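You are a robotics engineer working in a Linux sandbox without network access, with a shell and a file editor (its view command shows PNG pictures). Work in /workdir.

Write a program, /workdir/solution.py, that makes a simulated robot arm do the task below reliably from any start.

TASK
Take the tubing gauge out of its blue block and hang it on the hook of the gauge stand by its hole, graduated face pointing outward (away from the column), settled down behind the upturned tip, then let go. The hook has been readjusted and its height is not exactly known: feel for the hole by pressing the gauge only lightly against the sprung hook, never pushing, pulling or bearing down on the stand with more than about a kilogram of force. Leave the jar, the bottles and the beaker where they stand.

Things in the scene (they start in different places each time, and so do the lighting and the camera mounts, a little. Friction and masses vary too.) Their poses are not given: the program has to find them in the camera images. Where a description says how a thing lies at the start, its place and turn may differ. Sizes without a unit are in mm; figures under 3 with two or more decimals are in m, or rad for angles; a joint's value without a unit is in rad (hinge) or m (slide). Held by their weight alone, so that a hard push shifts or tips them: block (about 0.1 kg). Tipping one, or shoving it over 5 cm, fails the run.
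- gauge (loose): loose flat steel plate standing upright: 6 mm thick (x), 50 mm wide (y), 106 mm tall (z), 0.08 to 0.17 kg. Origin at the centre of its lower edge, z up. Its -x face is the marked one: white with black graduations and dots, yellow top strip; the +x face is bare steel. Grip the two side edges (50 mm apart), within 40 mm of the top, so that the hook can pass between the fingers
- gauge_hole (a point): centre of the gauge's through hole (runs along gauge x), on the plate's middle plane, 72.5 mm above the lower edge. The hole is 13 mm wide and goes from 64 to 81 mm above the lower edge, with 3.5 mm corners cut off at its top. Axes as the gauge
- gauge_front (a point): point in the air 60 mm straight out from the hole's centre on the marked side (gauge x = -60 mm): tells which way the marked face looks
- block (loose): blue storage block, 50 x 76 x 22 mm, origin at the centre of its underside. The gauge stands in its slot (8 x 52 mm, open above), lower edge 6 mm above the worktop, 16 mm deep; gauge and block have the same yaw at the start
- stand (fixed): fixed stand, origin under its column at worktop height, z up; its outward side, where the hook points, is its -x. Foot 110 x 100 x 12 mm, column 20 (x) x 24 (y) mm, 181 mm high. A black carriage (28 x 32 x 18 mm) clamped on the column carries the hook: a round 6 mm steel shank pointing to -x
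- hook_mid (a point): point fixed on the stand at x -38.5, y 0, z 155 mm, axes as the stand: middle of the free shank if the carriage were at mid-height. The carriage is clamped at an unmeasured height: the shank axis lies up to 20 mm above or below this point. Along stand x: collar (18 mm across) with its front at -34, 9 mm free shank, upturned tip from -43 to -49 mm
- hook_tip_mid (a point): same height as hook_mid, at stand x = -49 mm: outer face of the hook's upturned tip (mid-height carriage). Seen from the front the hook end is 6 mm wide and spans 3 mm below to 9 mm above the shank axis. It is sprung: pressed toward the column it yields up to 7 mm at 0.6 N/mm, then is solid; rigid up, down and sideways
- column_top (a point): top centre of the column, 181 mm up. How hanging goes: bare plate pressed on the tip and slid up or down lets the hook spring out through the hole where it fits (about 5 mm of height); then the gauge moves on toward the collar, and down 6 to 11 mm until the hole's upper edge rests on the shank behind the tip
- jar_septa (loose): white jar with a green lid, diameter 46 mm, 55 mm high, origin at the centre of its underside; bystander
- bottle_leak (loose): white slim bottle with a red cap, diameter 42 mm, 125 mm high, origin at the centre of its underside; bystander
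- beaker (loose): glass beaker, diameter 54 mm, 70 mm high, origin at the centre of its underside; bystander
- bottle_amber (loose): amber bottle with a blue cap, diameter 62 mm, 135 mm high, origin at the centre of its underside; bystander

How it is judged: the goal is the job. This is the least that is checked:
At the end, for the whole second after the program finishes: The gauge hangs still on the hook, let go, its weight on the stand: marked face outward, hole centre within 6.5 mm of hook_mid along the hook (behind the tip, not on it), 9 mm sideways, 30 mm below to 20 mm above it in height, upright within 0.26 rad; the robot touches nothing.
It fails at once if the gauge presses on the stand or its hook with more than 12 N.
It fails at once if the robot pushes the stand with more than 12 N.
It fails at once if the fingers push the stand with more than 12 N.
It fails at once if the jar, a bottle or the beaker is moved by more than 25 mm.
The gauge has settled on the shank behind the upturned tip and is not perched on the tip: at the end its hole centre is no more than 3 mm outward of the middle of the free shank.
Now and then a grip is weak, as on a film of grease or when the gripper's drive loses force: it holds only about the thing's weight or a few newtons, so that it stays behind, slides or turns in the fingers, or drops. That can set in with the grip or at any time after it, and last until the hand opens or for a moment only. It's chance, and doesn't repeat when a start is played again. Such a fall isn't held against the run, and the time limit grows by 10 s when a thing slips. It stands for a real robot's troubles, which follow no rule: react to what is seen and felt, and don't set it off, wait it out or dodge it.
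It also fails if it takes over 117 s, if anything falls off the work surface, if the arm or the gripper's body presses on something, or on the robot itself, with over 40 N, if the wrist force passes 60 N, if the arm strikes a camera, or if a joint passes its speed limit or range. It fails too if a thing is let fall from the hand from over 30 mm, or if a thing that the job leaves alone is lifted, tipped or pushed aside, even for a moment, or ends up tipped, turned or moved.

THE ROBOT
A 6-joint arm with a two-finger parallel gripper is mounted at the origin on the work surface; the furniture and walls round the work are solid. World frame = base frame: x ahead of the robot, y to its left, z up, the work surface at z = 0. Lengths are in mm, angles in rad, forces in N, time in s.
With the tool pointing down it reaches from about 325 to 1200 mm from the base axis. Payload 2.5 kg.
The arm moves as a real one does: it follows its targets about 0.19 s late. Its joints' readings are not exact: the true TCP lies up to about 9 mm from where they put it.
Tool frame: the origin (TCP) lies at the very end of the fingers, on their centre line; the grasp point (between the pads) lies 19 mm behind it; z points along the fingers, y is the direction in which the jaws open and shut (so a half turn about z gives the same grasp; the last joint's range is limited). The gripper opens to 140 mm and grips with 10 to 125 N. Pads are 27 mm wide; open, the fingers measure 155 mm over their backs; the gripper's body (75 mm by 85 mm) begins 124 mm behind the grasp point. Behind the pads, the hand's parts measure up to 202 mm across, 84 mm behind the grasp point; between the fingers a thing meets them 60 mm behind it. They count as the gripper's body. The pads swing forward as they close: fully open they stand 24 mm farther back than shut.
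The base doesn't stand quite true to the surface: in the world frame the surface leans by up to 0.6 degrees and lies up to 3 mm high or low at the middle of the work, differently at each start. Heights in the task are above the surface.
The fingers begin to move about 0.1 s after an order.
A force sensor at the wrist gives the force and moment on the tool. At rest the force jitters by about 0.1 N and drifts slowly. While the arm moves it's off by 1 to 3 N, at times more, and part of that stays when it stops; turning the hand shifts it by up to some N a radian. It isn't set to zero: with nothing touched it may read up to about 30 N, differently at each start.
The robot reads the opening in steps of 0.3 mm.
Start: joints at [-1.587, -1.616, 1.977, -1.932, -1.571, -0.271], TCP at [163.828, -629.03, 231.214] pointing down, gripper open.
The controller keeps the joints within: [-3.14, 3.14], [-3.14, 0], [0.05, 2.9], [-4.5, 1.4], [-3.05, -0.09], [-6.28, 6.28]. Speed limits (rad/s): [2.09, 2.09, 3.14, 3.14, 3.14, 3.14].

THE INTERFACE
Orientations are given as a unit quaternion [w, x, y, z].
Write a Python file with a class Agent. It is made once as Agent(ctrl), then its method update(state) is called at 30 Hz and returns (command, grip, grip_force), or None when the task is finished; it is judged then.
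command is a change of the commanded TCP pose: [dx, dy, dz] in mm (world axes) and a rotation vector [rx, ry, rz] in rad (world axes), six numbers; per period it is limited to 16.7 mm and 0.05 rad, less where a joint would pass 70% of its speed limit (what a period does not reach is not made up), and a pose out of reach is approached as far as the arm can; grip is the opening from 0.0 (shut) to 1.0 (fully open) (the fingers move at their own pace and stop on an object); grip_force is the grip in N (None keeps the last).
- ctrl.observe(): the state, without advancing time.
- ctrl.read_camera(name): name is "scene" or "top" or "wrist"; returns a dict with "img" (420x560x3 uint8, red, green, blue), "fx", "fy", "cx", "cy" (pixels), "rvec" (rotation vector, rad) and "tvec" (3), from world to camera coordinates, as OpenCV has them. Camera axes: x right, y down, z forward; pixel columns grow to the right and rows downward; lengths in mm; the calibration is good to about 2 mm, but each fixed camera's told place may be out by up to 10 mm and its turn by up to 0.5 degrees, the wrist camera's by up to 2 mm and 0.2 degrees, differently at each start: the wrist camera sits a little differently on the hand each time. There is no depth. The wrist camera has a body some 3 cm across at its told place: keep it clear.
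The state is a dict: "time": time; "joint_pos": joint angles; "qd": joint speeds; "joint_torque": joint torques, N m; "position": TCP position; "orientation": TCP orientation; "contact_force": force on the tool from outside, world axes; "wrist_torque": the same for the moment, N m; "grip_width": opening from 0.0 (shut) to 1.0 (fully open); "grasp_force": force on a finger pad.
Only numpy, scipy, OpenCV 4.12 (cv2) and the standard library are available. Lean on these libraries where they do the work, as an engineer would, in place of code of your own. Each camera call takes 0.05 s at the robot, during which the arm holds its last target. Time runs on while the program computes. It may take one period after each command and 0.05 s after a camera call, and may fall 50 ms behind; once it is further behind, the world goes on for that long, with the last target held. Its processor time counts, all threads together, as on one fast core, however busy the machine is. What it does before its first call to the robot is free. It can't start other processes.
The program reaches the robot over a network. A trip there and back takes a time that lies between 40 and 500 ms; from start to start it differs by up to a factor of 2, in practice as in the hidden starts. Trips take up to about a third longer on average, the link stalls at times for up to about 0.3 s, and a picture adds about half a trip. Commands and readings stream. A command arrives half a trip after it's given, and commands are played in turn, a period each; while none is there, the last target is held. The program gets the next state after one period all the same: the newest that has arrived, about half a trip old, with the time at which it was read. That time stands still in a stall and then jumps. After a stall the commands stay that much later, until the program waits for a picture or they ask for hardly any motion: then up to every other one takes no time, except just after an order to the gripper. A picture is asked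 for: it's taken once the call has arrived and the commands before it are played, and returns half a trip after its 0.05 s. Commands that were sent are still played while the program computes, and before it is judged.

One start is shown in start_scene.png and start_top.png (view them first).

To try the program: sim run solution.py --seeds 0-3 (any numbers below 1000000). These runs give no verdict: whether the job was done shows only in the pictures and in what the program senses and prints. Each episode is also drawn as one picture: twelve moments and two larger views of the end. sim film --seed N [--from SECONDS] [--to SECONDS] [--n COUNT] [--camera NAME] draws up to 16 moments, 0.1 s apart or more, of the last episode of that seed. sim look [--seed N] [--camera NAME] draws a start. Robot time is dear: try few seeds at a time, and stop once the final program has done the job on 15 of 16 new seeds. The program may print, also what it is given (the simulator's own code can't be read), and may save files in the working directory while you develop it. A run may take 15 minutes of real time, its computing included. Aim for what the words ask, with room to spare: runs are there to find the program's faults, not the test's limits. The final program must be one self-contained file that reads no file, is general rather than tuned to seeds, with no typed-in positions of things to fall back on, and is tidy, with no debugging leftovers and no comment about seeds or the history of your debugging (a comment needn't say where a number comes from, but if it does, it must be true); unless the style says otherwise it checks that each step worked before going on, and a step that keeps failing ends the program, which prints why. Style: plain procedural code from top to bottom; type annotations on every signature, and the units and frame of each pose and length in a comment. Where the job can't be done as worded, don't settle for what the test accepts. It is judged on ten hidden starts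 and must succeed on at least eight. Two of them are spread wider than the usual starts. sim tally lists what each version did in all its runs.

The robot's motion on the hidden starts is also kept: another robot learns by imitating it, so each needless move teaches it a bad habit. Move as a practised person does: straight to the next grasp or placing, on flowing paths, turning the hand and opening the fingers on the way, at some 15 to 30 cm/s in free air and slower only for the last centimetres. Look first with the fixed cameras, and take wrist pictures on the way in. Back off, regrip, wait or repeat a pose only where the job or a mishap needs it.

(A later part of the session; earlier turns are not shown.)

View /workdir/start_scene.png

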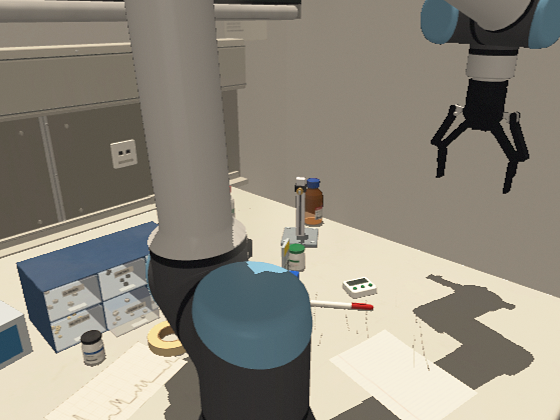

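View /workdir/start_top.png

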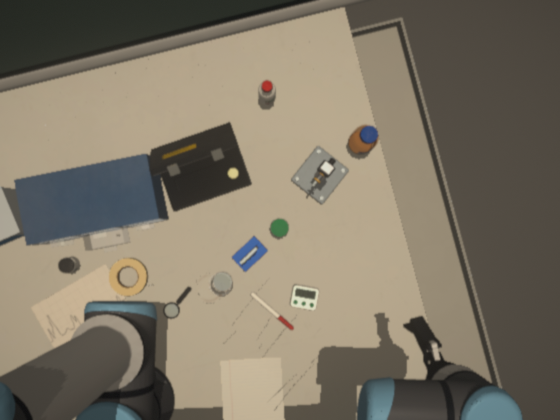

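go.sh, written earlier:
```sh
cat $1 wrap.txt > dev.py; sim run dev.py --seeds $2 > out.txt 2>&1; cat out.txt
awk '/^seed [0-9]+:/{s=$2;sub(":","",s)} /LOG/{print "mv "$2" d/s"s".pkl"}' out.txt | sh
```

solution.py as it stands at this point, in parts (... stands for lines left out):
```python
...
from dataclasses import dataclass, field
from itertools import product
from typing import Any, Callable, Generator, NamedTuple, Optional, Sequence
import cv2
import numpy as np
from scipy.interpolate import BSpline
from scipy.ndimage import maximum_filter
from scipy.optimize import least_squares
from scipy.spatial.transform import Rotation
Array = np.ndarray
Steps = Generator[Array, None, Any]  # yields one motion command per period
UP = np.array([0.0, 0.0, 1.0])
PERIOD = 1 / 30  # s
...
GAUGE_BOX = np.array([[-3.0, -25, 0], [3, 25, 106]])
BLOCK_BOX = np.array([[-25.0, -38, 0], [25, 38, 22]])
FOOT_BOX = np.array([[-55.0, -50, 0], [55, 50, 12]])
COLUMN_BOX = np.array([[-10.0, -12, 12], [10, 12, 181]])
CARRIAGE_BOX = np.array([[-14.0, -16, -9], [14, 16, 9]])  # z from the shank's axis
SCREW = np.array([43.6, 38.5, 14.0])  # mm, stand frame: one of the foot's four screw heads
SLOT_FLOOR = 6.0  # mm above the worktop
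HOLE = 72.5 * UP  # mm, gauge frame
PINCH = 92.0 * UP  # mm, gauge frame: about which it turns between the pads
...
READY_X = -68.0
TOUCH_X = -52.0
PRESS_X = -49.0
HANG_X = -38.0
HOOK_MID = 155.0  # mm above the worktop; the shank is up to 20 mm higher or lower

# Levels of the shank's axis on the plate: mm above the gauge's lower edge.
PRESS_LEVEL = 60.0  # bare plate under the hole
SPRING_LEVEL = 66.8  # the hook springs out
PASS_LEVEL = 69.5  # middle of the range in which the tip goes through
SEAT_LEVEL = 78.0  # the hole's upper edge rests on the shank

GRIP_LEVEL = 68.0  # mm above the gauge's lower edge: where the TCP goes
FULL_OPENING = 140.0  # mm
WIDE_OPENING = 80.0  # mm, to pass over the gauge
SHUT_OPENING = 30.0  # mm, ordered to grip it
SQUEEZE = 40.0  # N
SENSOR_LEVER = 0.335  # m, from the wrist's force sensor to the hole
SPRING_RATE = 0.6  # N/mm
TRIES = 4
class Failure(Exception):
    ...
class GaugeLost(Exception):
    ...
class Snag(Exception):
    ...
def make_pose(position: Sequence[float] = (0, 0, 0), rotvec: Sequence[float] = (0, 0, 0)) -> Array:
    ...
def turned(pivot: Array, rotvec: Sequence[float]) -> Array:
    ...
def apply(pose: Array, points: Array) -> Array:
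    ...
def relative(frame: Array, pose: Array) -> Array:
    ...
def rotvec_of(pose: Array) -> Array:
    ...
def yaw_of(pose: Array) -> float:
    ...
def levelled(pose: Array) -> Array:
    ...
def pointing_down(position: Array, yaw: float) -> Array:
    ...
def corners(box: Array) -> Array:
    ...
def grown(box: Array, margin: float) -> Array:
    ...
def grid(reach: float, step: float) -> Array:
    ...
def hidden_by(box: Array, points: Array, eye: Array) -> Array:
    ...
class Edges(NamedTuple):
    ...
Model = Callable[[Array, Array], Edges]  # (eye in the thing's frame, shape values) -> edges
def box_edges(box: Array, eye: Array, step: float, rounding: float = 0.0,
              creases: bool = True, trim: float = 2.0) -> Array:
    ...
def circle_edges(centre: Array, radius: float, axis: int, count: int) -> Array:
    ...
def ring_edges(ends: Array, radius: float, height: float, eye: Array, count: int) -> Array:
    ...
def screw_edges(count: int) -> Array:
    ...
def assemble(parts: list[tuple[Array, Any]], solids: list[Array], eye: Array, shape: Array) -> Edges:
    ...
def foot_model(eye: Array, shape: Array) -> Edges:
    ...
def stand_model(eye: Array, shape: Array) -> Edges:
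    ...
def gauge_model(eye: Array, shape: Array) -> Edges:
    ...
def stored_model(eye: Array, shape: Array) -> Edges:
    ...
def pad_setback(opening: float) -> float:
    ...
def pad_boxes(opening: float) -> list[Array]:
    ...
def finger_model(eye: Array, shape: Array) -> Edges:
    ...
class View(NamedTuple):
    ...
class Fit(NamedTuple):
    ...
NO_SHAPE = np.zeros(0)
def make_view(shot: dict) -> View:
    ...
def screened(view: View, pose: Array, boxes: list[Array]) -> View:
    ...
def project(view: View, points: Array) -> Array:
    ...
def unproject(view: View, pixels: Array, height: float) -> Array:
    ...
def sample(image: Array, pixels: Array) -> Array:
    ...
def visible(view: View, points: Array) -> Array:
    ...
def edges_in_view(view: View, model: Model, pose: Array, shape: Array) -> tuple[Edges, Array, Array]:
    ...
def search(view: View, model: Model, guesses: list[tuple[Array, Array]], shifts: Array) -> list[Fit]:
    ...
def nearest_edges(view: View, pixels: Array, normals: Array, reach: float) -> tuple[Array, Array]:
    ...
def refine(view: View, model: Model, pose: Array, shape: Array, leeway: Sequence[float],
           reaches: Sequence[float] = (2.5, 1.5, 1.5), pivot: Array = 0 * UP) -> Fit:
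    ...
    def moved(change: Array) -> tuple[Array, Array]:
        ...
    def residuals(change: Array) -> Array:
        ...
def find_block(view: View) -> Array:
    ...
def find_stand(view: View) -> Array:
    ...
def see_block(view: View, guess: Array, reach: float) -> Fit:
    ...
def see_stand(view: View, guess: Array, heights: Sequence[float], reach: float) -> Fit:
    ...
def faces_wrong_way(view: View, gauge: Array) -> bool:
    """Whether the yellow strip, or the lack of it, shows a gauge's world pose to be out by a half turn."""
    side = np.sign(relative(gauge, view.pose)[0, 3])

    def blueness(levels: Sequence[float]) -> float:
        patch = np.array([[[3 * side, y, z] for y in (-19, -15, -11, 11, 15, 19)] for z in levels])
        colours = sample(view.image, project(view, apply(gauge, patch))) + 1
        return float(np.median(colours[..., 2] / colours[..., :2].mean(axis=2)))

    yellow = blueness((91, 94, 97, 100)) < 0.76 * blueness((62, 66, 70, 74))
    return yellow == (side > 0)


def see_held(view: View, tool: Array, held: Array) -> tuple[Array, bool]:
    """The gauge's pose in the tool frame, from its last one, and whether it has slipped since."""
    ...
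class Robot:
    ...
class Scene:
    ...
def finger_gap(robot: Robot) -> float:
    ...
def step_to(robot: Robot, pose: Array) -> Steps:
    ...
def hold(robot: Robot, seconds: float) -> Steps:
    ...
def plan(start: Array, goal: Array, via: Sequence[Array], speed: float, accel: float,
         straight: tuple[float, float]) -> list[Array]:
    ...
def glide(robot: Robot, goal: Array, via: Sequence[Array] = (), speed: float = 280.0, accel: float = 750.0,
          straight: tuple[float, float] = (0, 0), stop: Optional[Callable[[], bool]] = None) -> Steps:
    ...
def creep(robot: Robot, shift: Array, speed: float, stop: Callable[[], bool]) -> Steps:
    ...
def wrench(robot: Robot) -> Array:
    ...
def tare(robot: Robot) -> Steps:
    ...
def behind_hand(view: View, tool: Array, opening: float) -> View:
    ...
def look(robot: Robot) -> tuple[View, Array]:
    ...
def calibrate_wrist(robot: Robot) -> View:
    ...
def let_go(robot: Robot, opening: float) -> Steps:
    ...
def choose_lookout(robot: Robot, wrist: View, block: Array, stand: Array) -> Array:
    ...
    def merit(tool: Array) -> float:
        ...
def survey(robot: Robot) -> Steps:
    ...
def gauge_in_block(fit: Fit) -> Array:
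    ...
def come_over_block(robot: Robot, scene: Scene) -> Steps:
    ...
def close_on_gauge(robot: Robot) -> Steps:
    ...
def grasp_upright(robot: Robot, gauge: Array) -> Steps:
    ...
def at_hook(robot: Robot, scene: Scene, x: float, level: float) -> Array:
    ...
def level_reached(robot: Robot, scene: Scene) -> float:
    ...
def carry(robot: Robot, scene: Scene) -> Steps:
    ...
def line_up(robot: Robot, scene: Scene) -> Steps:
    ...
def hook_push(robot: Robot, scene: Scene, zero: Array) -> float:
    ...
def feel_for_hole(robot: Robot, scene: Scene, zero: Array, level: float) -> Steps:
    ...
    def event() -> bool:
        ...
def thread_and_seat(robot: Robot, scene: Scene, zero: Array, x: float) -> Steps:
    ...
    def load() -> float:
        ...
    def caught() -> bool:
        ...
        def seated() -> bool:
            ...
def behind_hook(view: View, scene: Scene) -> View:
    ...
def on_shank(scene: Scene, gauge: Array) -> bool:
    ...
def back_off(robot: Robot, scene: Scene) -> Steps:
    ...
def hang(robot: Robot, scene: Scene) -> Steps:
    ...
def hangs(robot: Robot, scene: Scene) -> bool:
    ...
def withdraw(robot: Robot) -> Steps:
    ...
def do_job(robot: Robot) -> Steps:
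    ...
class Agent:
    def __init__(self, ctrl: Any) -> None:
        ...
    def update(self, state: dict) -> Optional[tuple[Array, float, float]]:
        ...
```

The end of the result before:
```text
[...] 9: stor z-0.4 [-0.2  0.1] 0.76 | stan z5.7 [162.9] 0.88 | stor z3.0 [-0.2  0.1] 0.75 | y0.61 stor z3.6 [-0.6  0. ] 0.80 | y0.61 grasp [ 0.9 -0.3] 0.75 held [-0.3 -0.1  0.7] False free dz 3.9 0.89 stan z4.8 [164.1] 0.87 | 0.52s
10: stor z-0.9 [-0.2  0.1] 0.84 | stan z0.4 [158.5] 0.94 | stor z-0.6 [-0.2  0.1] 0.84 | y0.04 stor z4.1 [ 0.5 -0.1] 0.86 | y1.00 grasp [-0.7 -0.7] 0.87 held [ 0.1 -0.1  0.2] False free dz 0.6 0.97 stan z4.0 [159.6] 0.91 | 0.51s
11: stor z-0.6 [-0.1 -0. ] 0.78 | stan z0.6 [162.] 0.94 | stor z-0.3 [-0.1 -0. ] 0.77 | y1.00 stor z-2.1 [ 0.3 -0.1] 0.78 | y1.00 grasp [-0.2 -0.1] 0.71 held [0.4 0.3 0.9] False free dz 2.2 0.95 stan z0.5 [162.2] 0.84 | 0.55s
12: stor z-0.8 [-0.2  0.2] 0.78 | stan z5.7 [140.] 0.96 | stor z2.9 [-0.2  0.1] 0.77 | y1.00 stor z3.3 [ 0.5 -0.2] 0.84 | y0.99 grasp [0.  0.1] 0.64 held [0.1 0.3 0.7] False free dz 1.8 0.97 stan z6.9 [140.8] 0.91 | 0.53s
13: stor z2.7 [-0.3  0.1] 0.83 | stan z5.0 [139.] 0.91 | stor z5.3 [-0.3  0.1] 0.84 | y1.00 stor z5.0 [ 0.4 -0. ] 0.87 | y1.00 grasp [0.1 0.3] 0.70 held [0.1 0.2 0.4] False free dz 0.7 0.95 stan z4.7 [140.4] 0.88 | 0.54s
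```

```bash
cd /workdir; sed -i 's/< 0.76 \* blueness/< 0.85 * blueness/' part_a.py; cat part_a.py part_b.py > solution.py; cat > short.sh <<'E'
grep -v -e calibrate_wrist -e 'printed:' -e drawn -e LOG -e see_block -e 'see_stand' -e 'GRIP 0.0' -e 'GRIP 39' -e 'GRIP 40' out.txt | sed 's/peaks (forces.*limit)//'
E
bash go.sh solution.py 9,12,14-21 >/dev/null; bash short.sh
```

```text
seed 9: ran (19.7 s, 0.62 s of it while the program computed)
  : {'wrist_N': 13.71, 'joint_speed': 0.4}
     7.83   grasp_upright [ 407.27 -245.91    9.73] 21.2 [] 0.93
    10.00   held [ 0.06 -0.04 -0.18] pitch -0.3 False ['0.87']
    12.88   pop: height fix 1.4 push 1.59
    13.50   held [-0.04 -0.02  0.  ] pitch 0.1 False ['0.91']
    16.80   seat 78.5
    18.21   hangs [ 432.33 -435.62   90.1 ] -16.3 [] 0.99
    the gauge hangs on the hook
      peak force at hook 4.1
seed 12: ran (18.25 s, 0.57 s of it while the program computed)
  : {'wrist_N': 11.46, 'joint_speed': 0.45}
     6.53   grasp_upright [ 353.98 -274.57    9.57] -128.7 [] 0.75
     9.12   held [0.14 0.21 0.63] pitch 0.1 False ['0.95']
    11.62   pop: height fix 2.1 push 1.73
    12.26   held [0.14 0.05 0.35] pitch 0.0 False ['0.97']
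    15.47   seat 78.5
    16.80   hangs [ 520.74 -325.33   67.72] -31.6 [] 0.97
    the gauge hangs on the hook
      peak force at hook 3.7
seed 14: ran (19.27 s, 0.65 s of it while the program computed)
  : {'wrist_N': 12.47, 'joint_speed': 0.4}
     7.90   grasp_upright [ 365.16 -272.14    9.03] 25.1 [] 0.91
    10.07   held [0.3  0.07 0.4 ] pitch -0.3 False ['0.86']
    12.38   pop: height fix 2.9 push 1.48
    13.05   held [0.11 0.03 0.32] pitch 0.1 False ['0.90']
    16.36   seat 78.5
    17.81   hangs [ 511.6  -412.47   88.83] -0.7 [] 1.00
    the gauge hangs on the hook
      peak force at hook 4.8
seed 15: ran (18.12 s, 0.58 s of it while the program computed)
  : {'wrist_N': 10.48, 'joint_speed': 0.31}
     6.25   grasp_upright [ 420.97 -278.61    7.72] -68.0 [] 0.73
     8.51   held [ 0.03 -0.21  0.49] pitch -0.1 False ['0.97']
    11.75   pop: height fix -0.0 push 2.47
    12.43   held [0.03 0.02 0.04] pitch -0.0 False ['0.91']
    15.35   seat 78.3
    16.68   hangs [ 524.79 -439.75   81.61] -37.7 [] 0.82
    the gauge hangs on the hook
      peak force at hook 3.1
seed 16: ran (19.09 s, 0.74 s of it while the program computed)
  : {'wrist_N': 8.63, 'joint_speed': 0.48}
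     7.17   grasp_upright [ 400.44 -330.     12.57] 52.7 [] 0.91
     9.58   held [0.22 0.05 0.68] pitch 0.3 False ['0.83', '0.83', '0.83', '0.83']
    12.39   pop: height fix 1.2 push 1.73
    13.08   held [0.16 0.   0.2 ] pitch 0.0 False ['0.84', '0.84', '0.85', '0.84']
    16.34   seat 78.5
    17.63   hangs [ 572.64 -345.     71.47] -24.1 [] 0.77
    the gauge hangs on the hook
      peak force at hook 3.5
seed 17: ran (18.46 s, 0.57 s of it while the program computed)
  : {'wrist_N': 17.26, 'joint_speed': 0.38}
     7.12   grasp_upright [ 420.49 -238.86   10.84] 6.1 [] 0.87
     9.12   held [0.61 0.46 0.31] pitch -0.9 False ['0.97']
    12.05   pop: height fix 0.3 push 1.99
    12.65   held [0.21 0.13 0.54] pitch 0.1 False ['0.95']
    15.78   seat 78.5
    17.04   hangs [ 556.87 -374.62   66.19] -23.5 [] 0.93
    the gauge hangs on the hook
      peak force at hook 3.6
seed 18: ran (18.52 s, 0.62 s of it while the program computed)
  : {'wrist_N': 12.97, 'joint_speed': 0.4}
     7.62   grasp_upright [ 441.35 -210.91   11.97] 16.2 [] 0.91
     9.77   held [0.72 0.5  0.12] pitch -1.0 False ['0.94']
    12.08   pop: height fix 2.4 push 1.71
    12.68   held [0.2  0.09 0.4 ] pitch 0.0 False ['0.96']
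    15.80   seat 78.5
    17.07   hangs [ 569.38 -376.15  101.76] -36.5 [] 0.98
    the gauge hangs on the hook
      peak force at hook 3.0
seed 19: ran (19.1 s, 0.65 s of it while the program computed)
  : {'wrist_N': 12.8, 'joint_speed': 0.37}
     7.08   grasp_upright [ 401.84 -240.27    8.42] -5.4 [] 0.93
     9.04   held [0.45 0.2  0.02] pitch -0.9 False ['0.88']
    12.46   pop: height fix -1.1 push 2.48
    13.16   held [0.04 0.01 0.19] pitch 0.1 False ['0.76', '0.77', '0.76', '0.76']
    16.30   seat 78.5
    17.65   hangs [ 533.56 -325.76   77.52] -37.2 [] 0.91
    the gauge hangs on the hook
      peak force at hook 3.5
seed 20: ran (20.04 s, 0.55 s of it while the program computed)
  : {'wrist_N': 8.73, 'joint_speed': 0.45}
     8.17   grasp_upright [ 434.06 -283.85    9.38] 91.4 [] 0.74
    10.79   held [-0.25 -0.24  1.02] pitch 0.8 False ['0.94']
    13.56   pop: height fix 1.1 push 2.00
    14.22   held [0.07 0.02 0.09] pitch -0.0 False ['0.95']
    17.24   seat 78.3
    17.57   GRIP 18.2 gap 49.6
    18.58   hangs [ 466.85 -396.69   75.16] -16.0 [] 0.99
    the gauge hangs on the hook
      peak force at hook 3.4
seed 21: ran (19.47 s, 0.57 s of it while the program computed)
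  : {'wrist_N': 10.73, 'joint_speed': 0.49}
     7.00   grasp_upright [ 406.77 -227.07   11.64] -88.6 [] 0.96
     9.61   held [ 0.09  0.31 -0.15] pitch -0.4 False ['0.97']
    12.47   pop: height fix 1.4 push 1.71
    13.18   held [-0.02  0.02 -0.14] pitch -0.1 False ['0.97']
    16.52   seat 78.6
    17.98   hangs [ 427.39 -436.57   96.76] -11.5 [] 0.96
    the gauge hangs on the hook
      peak force at hook 4.5
10 run
```

```bash
cd /workdir; sed -i 's/^PRESS_LEVEL = 60.0/PRESS_LEVEL = 59.0/' part_a.py; cat part_a.py part_b.py > solution.py
cat > drop.txt <<'E'

_B=Agent
class Agent(_B):
    def __init__(s,c):
        super().__init__(c);s.k=0;s.when=DROP_AT[int(abs(c.observe()['contact_force'][1])*1000)%len(DROP_AT)]
    def update(s,st):
        r=super().update(st)
        if r is not None and (s.a.robot.held is not None or s.k): s.k+=1
        if s.k==s.when: print(_t(),'DROP ordered',s.when)
        if r is not None and s.when<=s.k<s.when+9: return r[0],52/140,r[2]
        return r
E
cat > godrop.sh <<'E'
(cat solution.py wrap.txt; echo "DROP_AT=[$2]"; cat drop.txt) > dev.py; sim run dev.py --seeds $1 > out.txt 2>&1
awk '/^seed [0-9]+:/{s=$2;sub(":","",s)} /LOG/{print "mv "$2" d/x"s".pkl"}' out.txt | sh
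E
bash godrop.sh 2-4 70; cat out.txt
```

```text
seed 2: ran (25.64 s, 0.78 s of it while the program computed)
  peaks (forces smoothed over 0.04 s; joint_speed as a share of its limit): {'wrist_N': 13.1, 'joint_speed': 0.48}
  printed:
     0.00   calibrate_wrist [ 163.58 -627.42  231.3 ] -75.4 [140.05] 0.94
     3.20   see_block [ 438.91 -214.23    0.93] 45.7 [-0.31  0.03] 0.80
     3.20   see_stand [ 534.38 -484.48    0.97] -35.8 [152.39] 0.90
     3.20   see_block [ 438.84 -214.45    1.49] 45.7 [-0.33  0.05] 0.81
     4.88   see_block [ 439.97 -214.31    1.17] -134.7 [0.63 0.02] 0.86
     6.52   grasp_upright [ 439.7  -215.38    7.18] -134.7 [] 0.87
     6.55   GRIP 40.2 gap 48.5
     8.79 DROP ordered 70
     9.27   held [-0.   -0.03  0.57] pitch 0.4 False ['0.85', '0.84', '0.85', '0.84']
     9.27   see_stand [ 530.57 -485.43    3.23] -35.8 [153.61] 0.92
     9.38   GRIP 0.0 gap 51.9
    the gauge slipped from the fingers
    11.43   hangs [ 493.86 -457.63   75.92] -34.7 [] 0.23
    13.79   see_block [ 439.97 -214.16    0.89] -134.9 [0.2  0.53] 0.66
    the gauge slipped from the fingers
    16.70   hangs [ 496.34 -471.03   75.46] -38.6 [] 0.43
    17.48   see_block [ 439.92 -214.01    0.32] -134.9 [0.44 0.52] 0.64
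    17.48   see_block [ 439.92 -214.01    0.35] -134.9 [0.44 0.49] 0.64
    the gauge slipped from the fingers
    20.52   hangs [ 496.41 -471.47   74.96] -39.2 [] 0.38
    21.25   see_block [ 439.96 -214.02    0.19] -134.7 [0.42 0.44] 0.65
    the gauge slipped from the fingers
    24.19   hangs [ 496.45 -471.23   74.79] -38.5 [] 0.38
    stopped: the gauge keeps getting lost
      peak force at hook 1.0
    LOG d/r_-0.593_-5.609.pkl 23.7917
seed 3: ran (17.84 s, 0.98 s of it while the program computed)
  peaks (forces smoothed over 0.04 s; joint_speed as a share of its limit): {'wrist_N': 8.03, 'joint_speed': 0.44}
  printed:
     0.00   calibrate_wrist [ 164.05 -628.31  230.9 ] -75.4 [140.93] 0.94
     3.29   see_block [ 409.67 -262.56    0.55] 92.4 [-0.32  0.27] 0.80
     3.29   see_stand [ 558.54 -442.87    2.65] -13.4 [152.66] 0.88
     3.29   see_block [ 409.62 -262.82    1.51] 92.4 [-0.32  0.23] 0.77
     4.97   see_block [ 409.78 -262.5     1.35] -87.5 [ 0.45 -0.11] 0.74
     6.64   grasp_upright [ 409.59 -262.74    7.35] -87.5 [] 0.60
     6.64   grasp_upright [ 409.69 -262.9     7.35] -87.5 [] 0.60
     6.67   GRIP 39.7 gap 48.5
     9.11   held [0.22 0.43 0.08] pitch 0.1 False ['0.78', '0.78', '0.78', '0.78']
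     9.11   see_stand [ 556.54 -442.86    3.14] -13.4 [154.38] 0.86
     9.47 DROP ordered 70
     9.88   GRIP 0.0 gap 51.1
    the gauge slipped from the fingers
    11.67   hangs [ 521.07 -440.36   76.65] -21.1 [] 0.20
    13.79   see_block [ 409.49 -261.98   -0.68] -87.7 [ 0.04 -0.  ] 0.54
    13.79   see_block [ 409.51 -261.98   -0.68] -87.7 [ 0.04 -0.03] 0.54
    14.56   see_block [ 409.42 -261.91   -0.6 ] -87.8 [ 0.15 -0.16] 0.50
    14.56   see_block [ 409.39 -261.89   -0.68] -87.8 [ 0.14 -0.07] 0.49
    15.54   see_block [ 409.37 -261.87   -0.8 ] -87.7 [ 0.11 -0.16] 0.50
    15.54   see_block [ 409.36 -261.87   -0.82] -87.7 [ 0.11 -0.12] 0.51
    16.33   see_block [ 409.33 -261.88   -0.94] -87.8 [ 0.12 -0.01] 0.51
    16.33   see_block [ 409.35 -261.86   -0.92] -87.8 [ 0.15 -0.05] 0.51
    stopped: the wrist camera does not show the gauge's bare face in the block
      peak force at hook 1.9
    LOG d/r_7.226_-0.061.pkl 15.875
seed 4: ran (23.65 s, 0.63 s of it while the program computed)
  peaks (forces smoothed over 0.04 s; joint_speed as a share of its limit): {'wrist_N': 11.51, 'joint_speed': 0.42}
  printed:
     0.00   calibrate_wrist [ 164.35 -629.18  229.87] -75.4 [140.06] 0.94
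     3.00   see_block [ 425.96 -252.03    4.49] 96.8 [-0.11 -0.22] 0.90
     3.00   see_stand [ 573.57 -427.57    5.67] -36.3 [153.43] 0.91
     3.00   see_block [ 425.79 -252.65    7.38] 96.9 [-0.12 -0.19] 0.89
     4.67   see_block [ 426.61 -251.31    5.13] -82.7 [ 0.31 -0.05] 0.90
     6.24   grasp_upright [ 426.63 -251.76   11.13] -82.8 [] 0.96
     6.24   GRIP 39.3 gap 48.5
     8.26   held [0.15 0.08 0.46] pitch -0.3 False ['0.96']
     8.26   see_stand [ 572.51 -427.11    6.13] -36.2 [152.56] 0.89
     8.84 DROP ordered 70
     9.11   GRIP 17.7 gap 49.6
     9.14   GRIP 0.0 gap 51.7
    the gauge slipped from the fingers
    10.72   hangs [ 534.99 -392.92   81.06] -31.6 [] 0.40
    12.46   see_block [ 426.64 -251.02    4.31] -82.9 [0.32 0.37] 0.72
    the gauge slipped from the fingers
    15.27   hangs [ 550.89 -404.63   80.36] -36.0 [] 0.42
    15.91   see_block [ 426.46 -251.05    3.8 ] -83.1 [0.11 0.09] 0.70
    the gauge slipped from the fingers
    18.76   hangs [ 550.91 -404.81   79.48] -35.8 [] 0.45
    19.37   see_block [ 426.33 -250.98    3.26] -83.2 [0.11 0.07] 0.70
    the gauge slipped from the fingers
    22.22   hangs [ 546.73 -410.31   79.33] -38.8 [] 0.33
    stopped: the gauge keeps getting lost
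      peak force at hook 2.0
    LOG d/r_-17.948_-1.472.pkl 21.9
seed 2 drawn, picture: /workdir/pics/film_28_2.png
seed 3 drawn, picture: /workdir/pics/film_28_3.png
seed 4 drawn, picture: /workdir/pics/film_28_4.png
3 run
```

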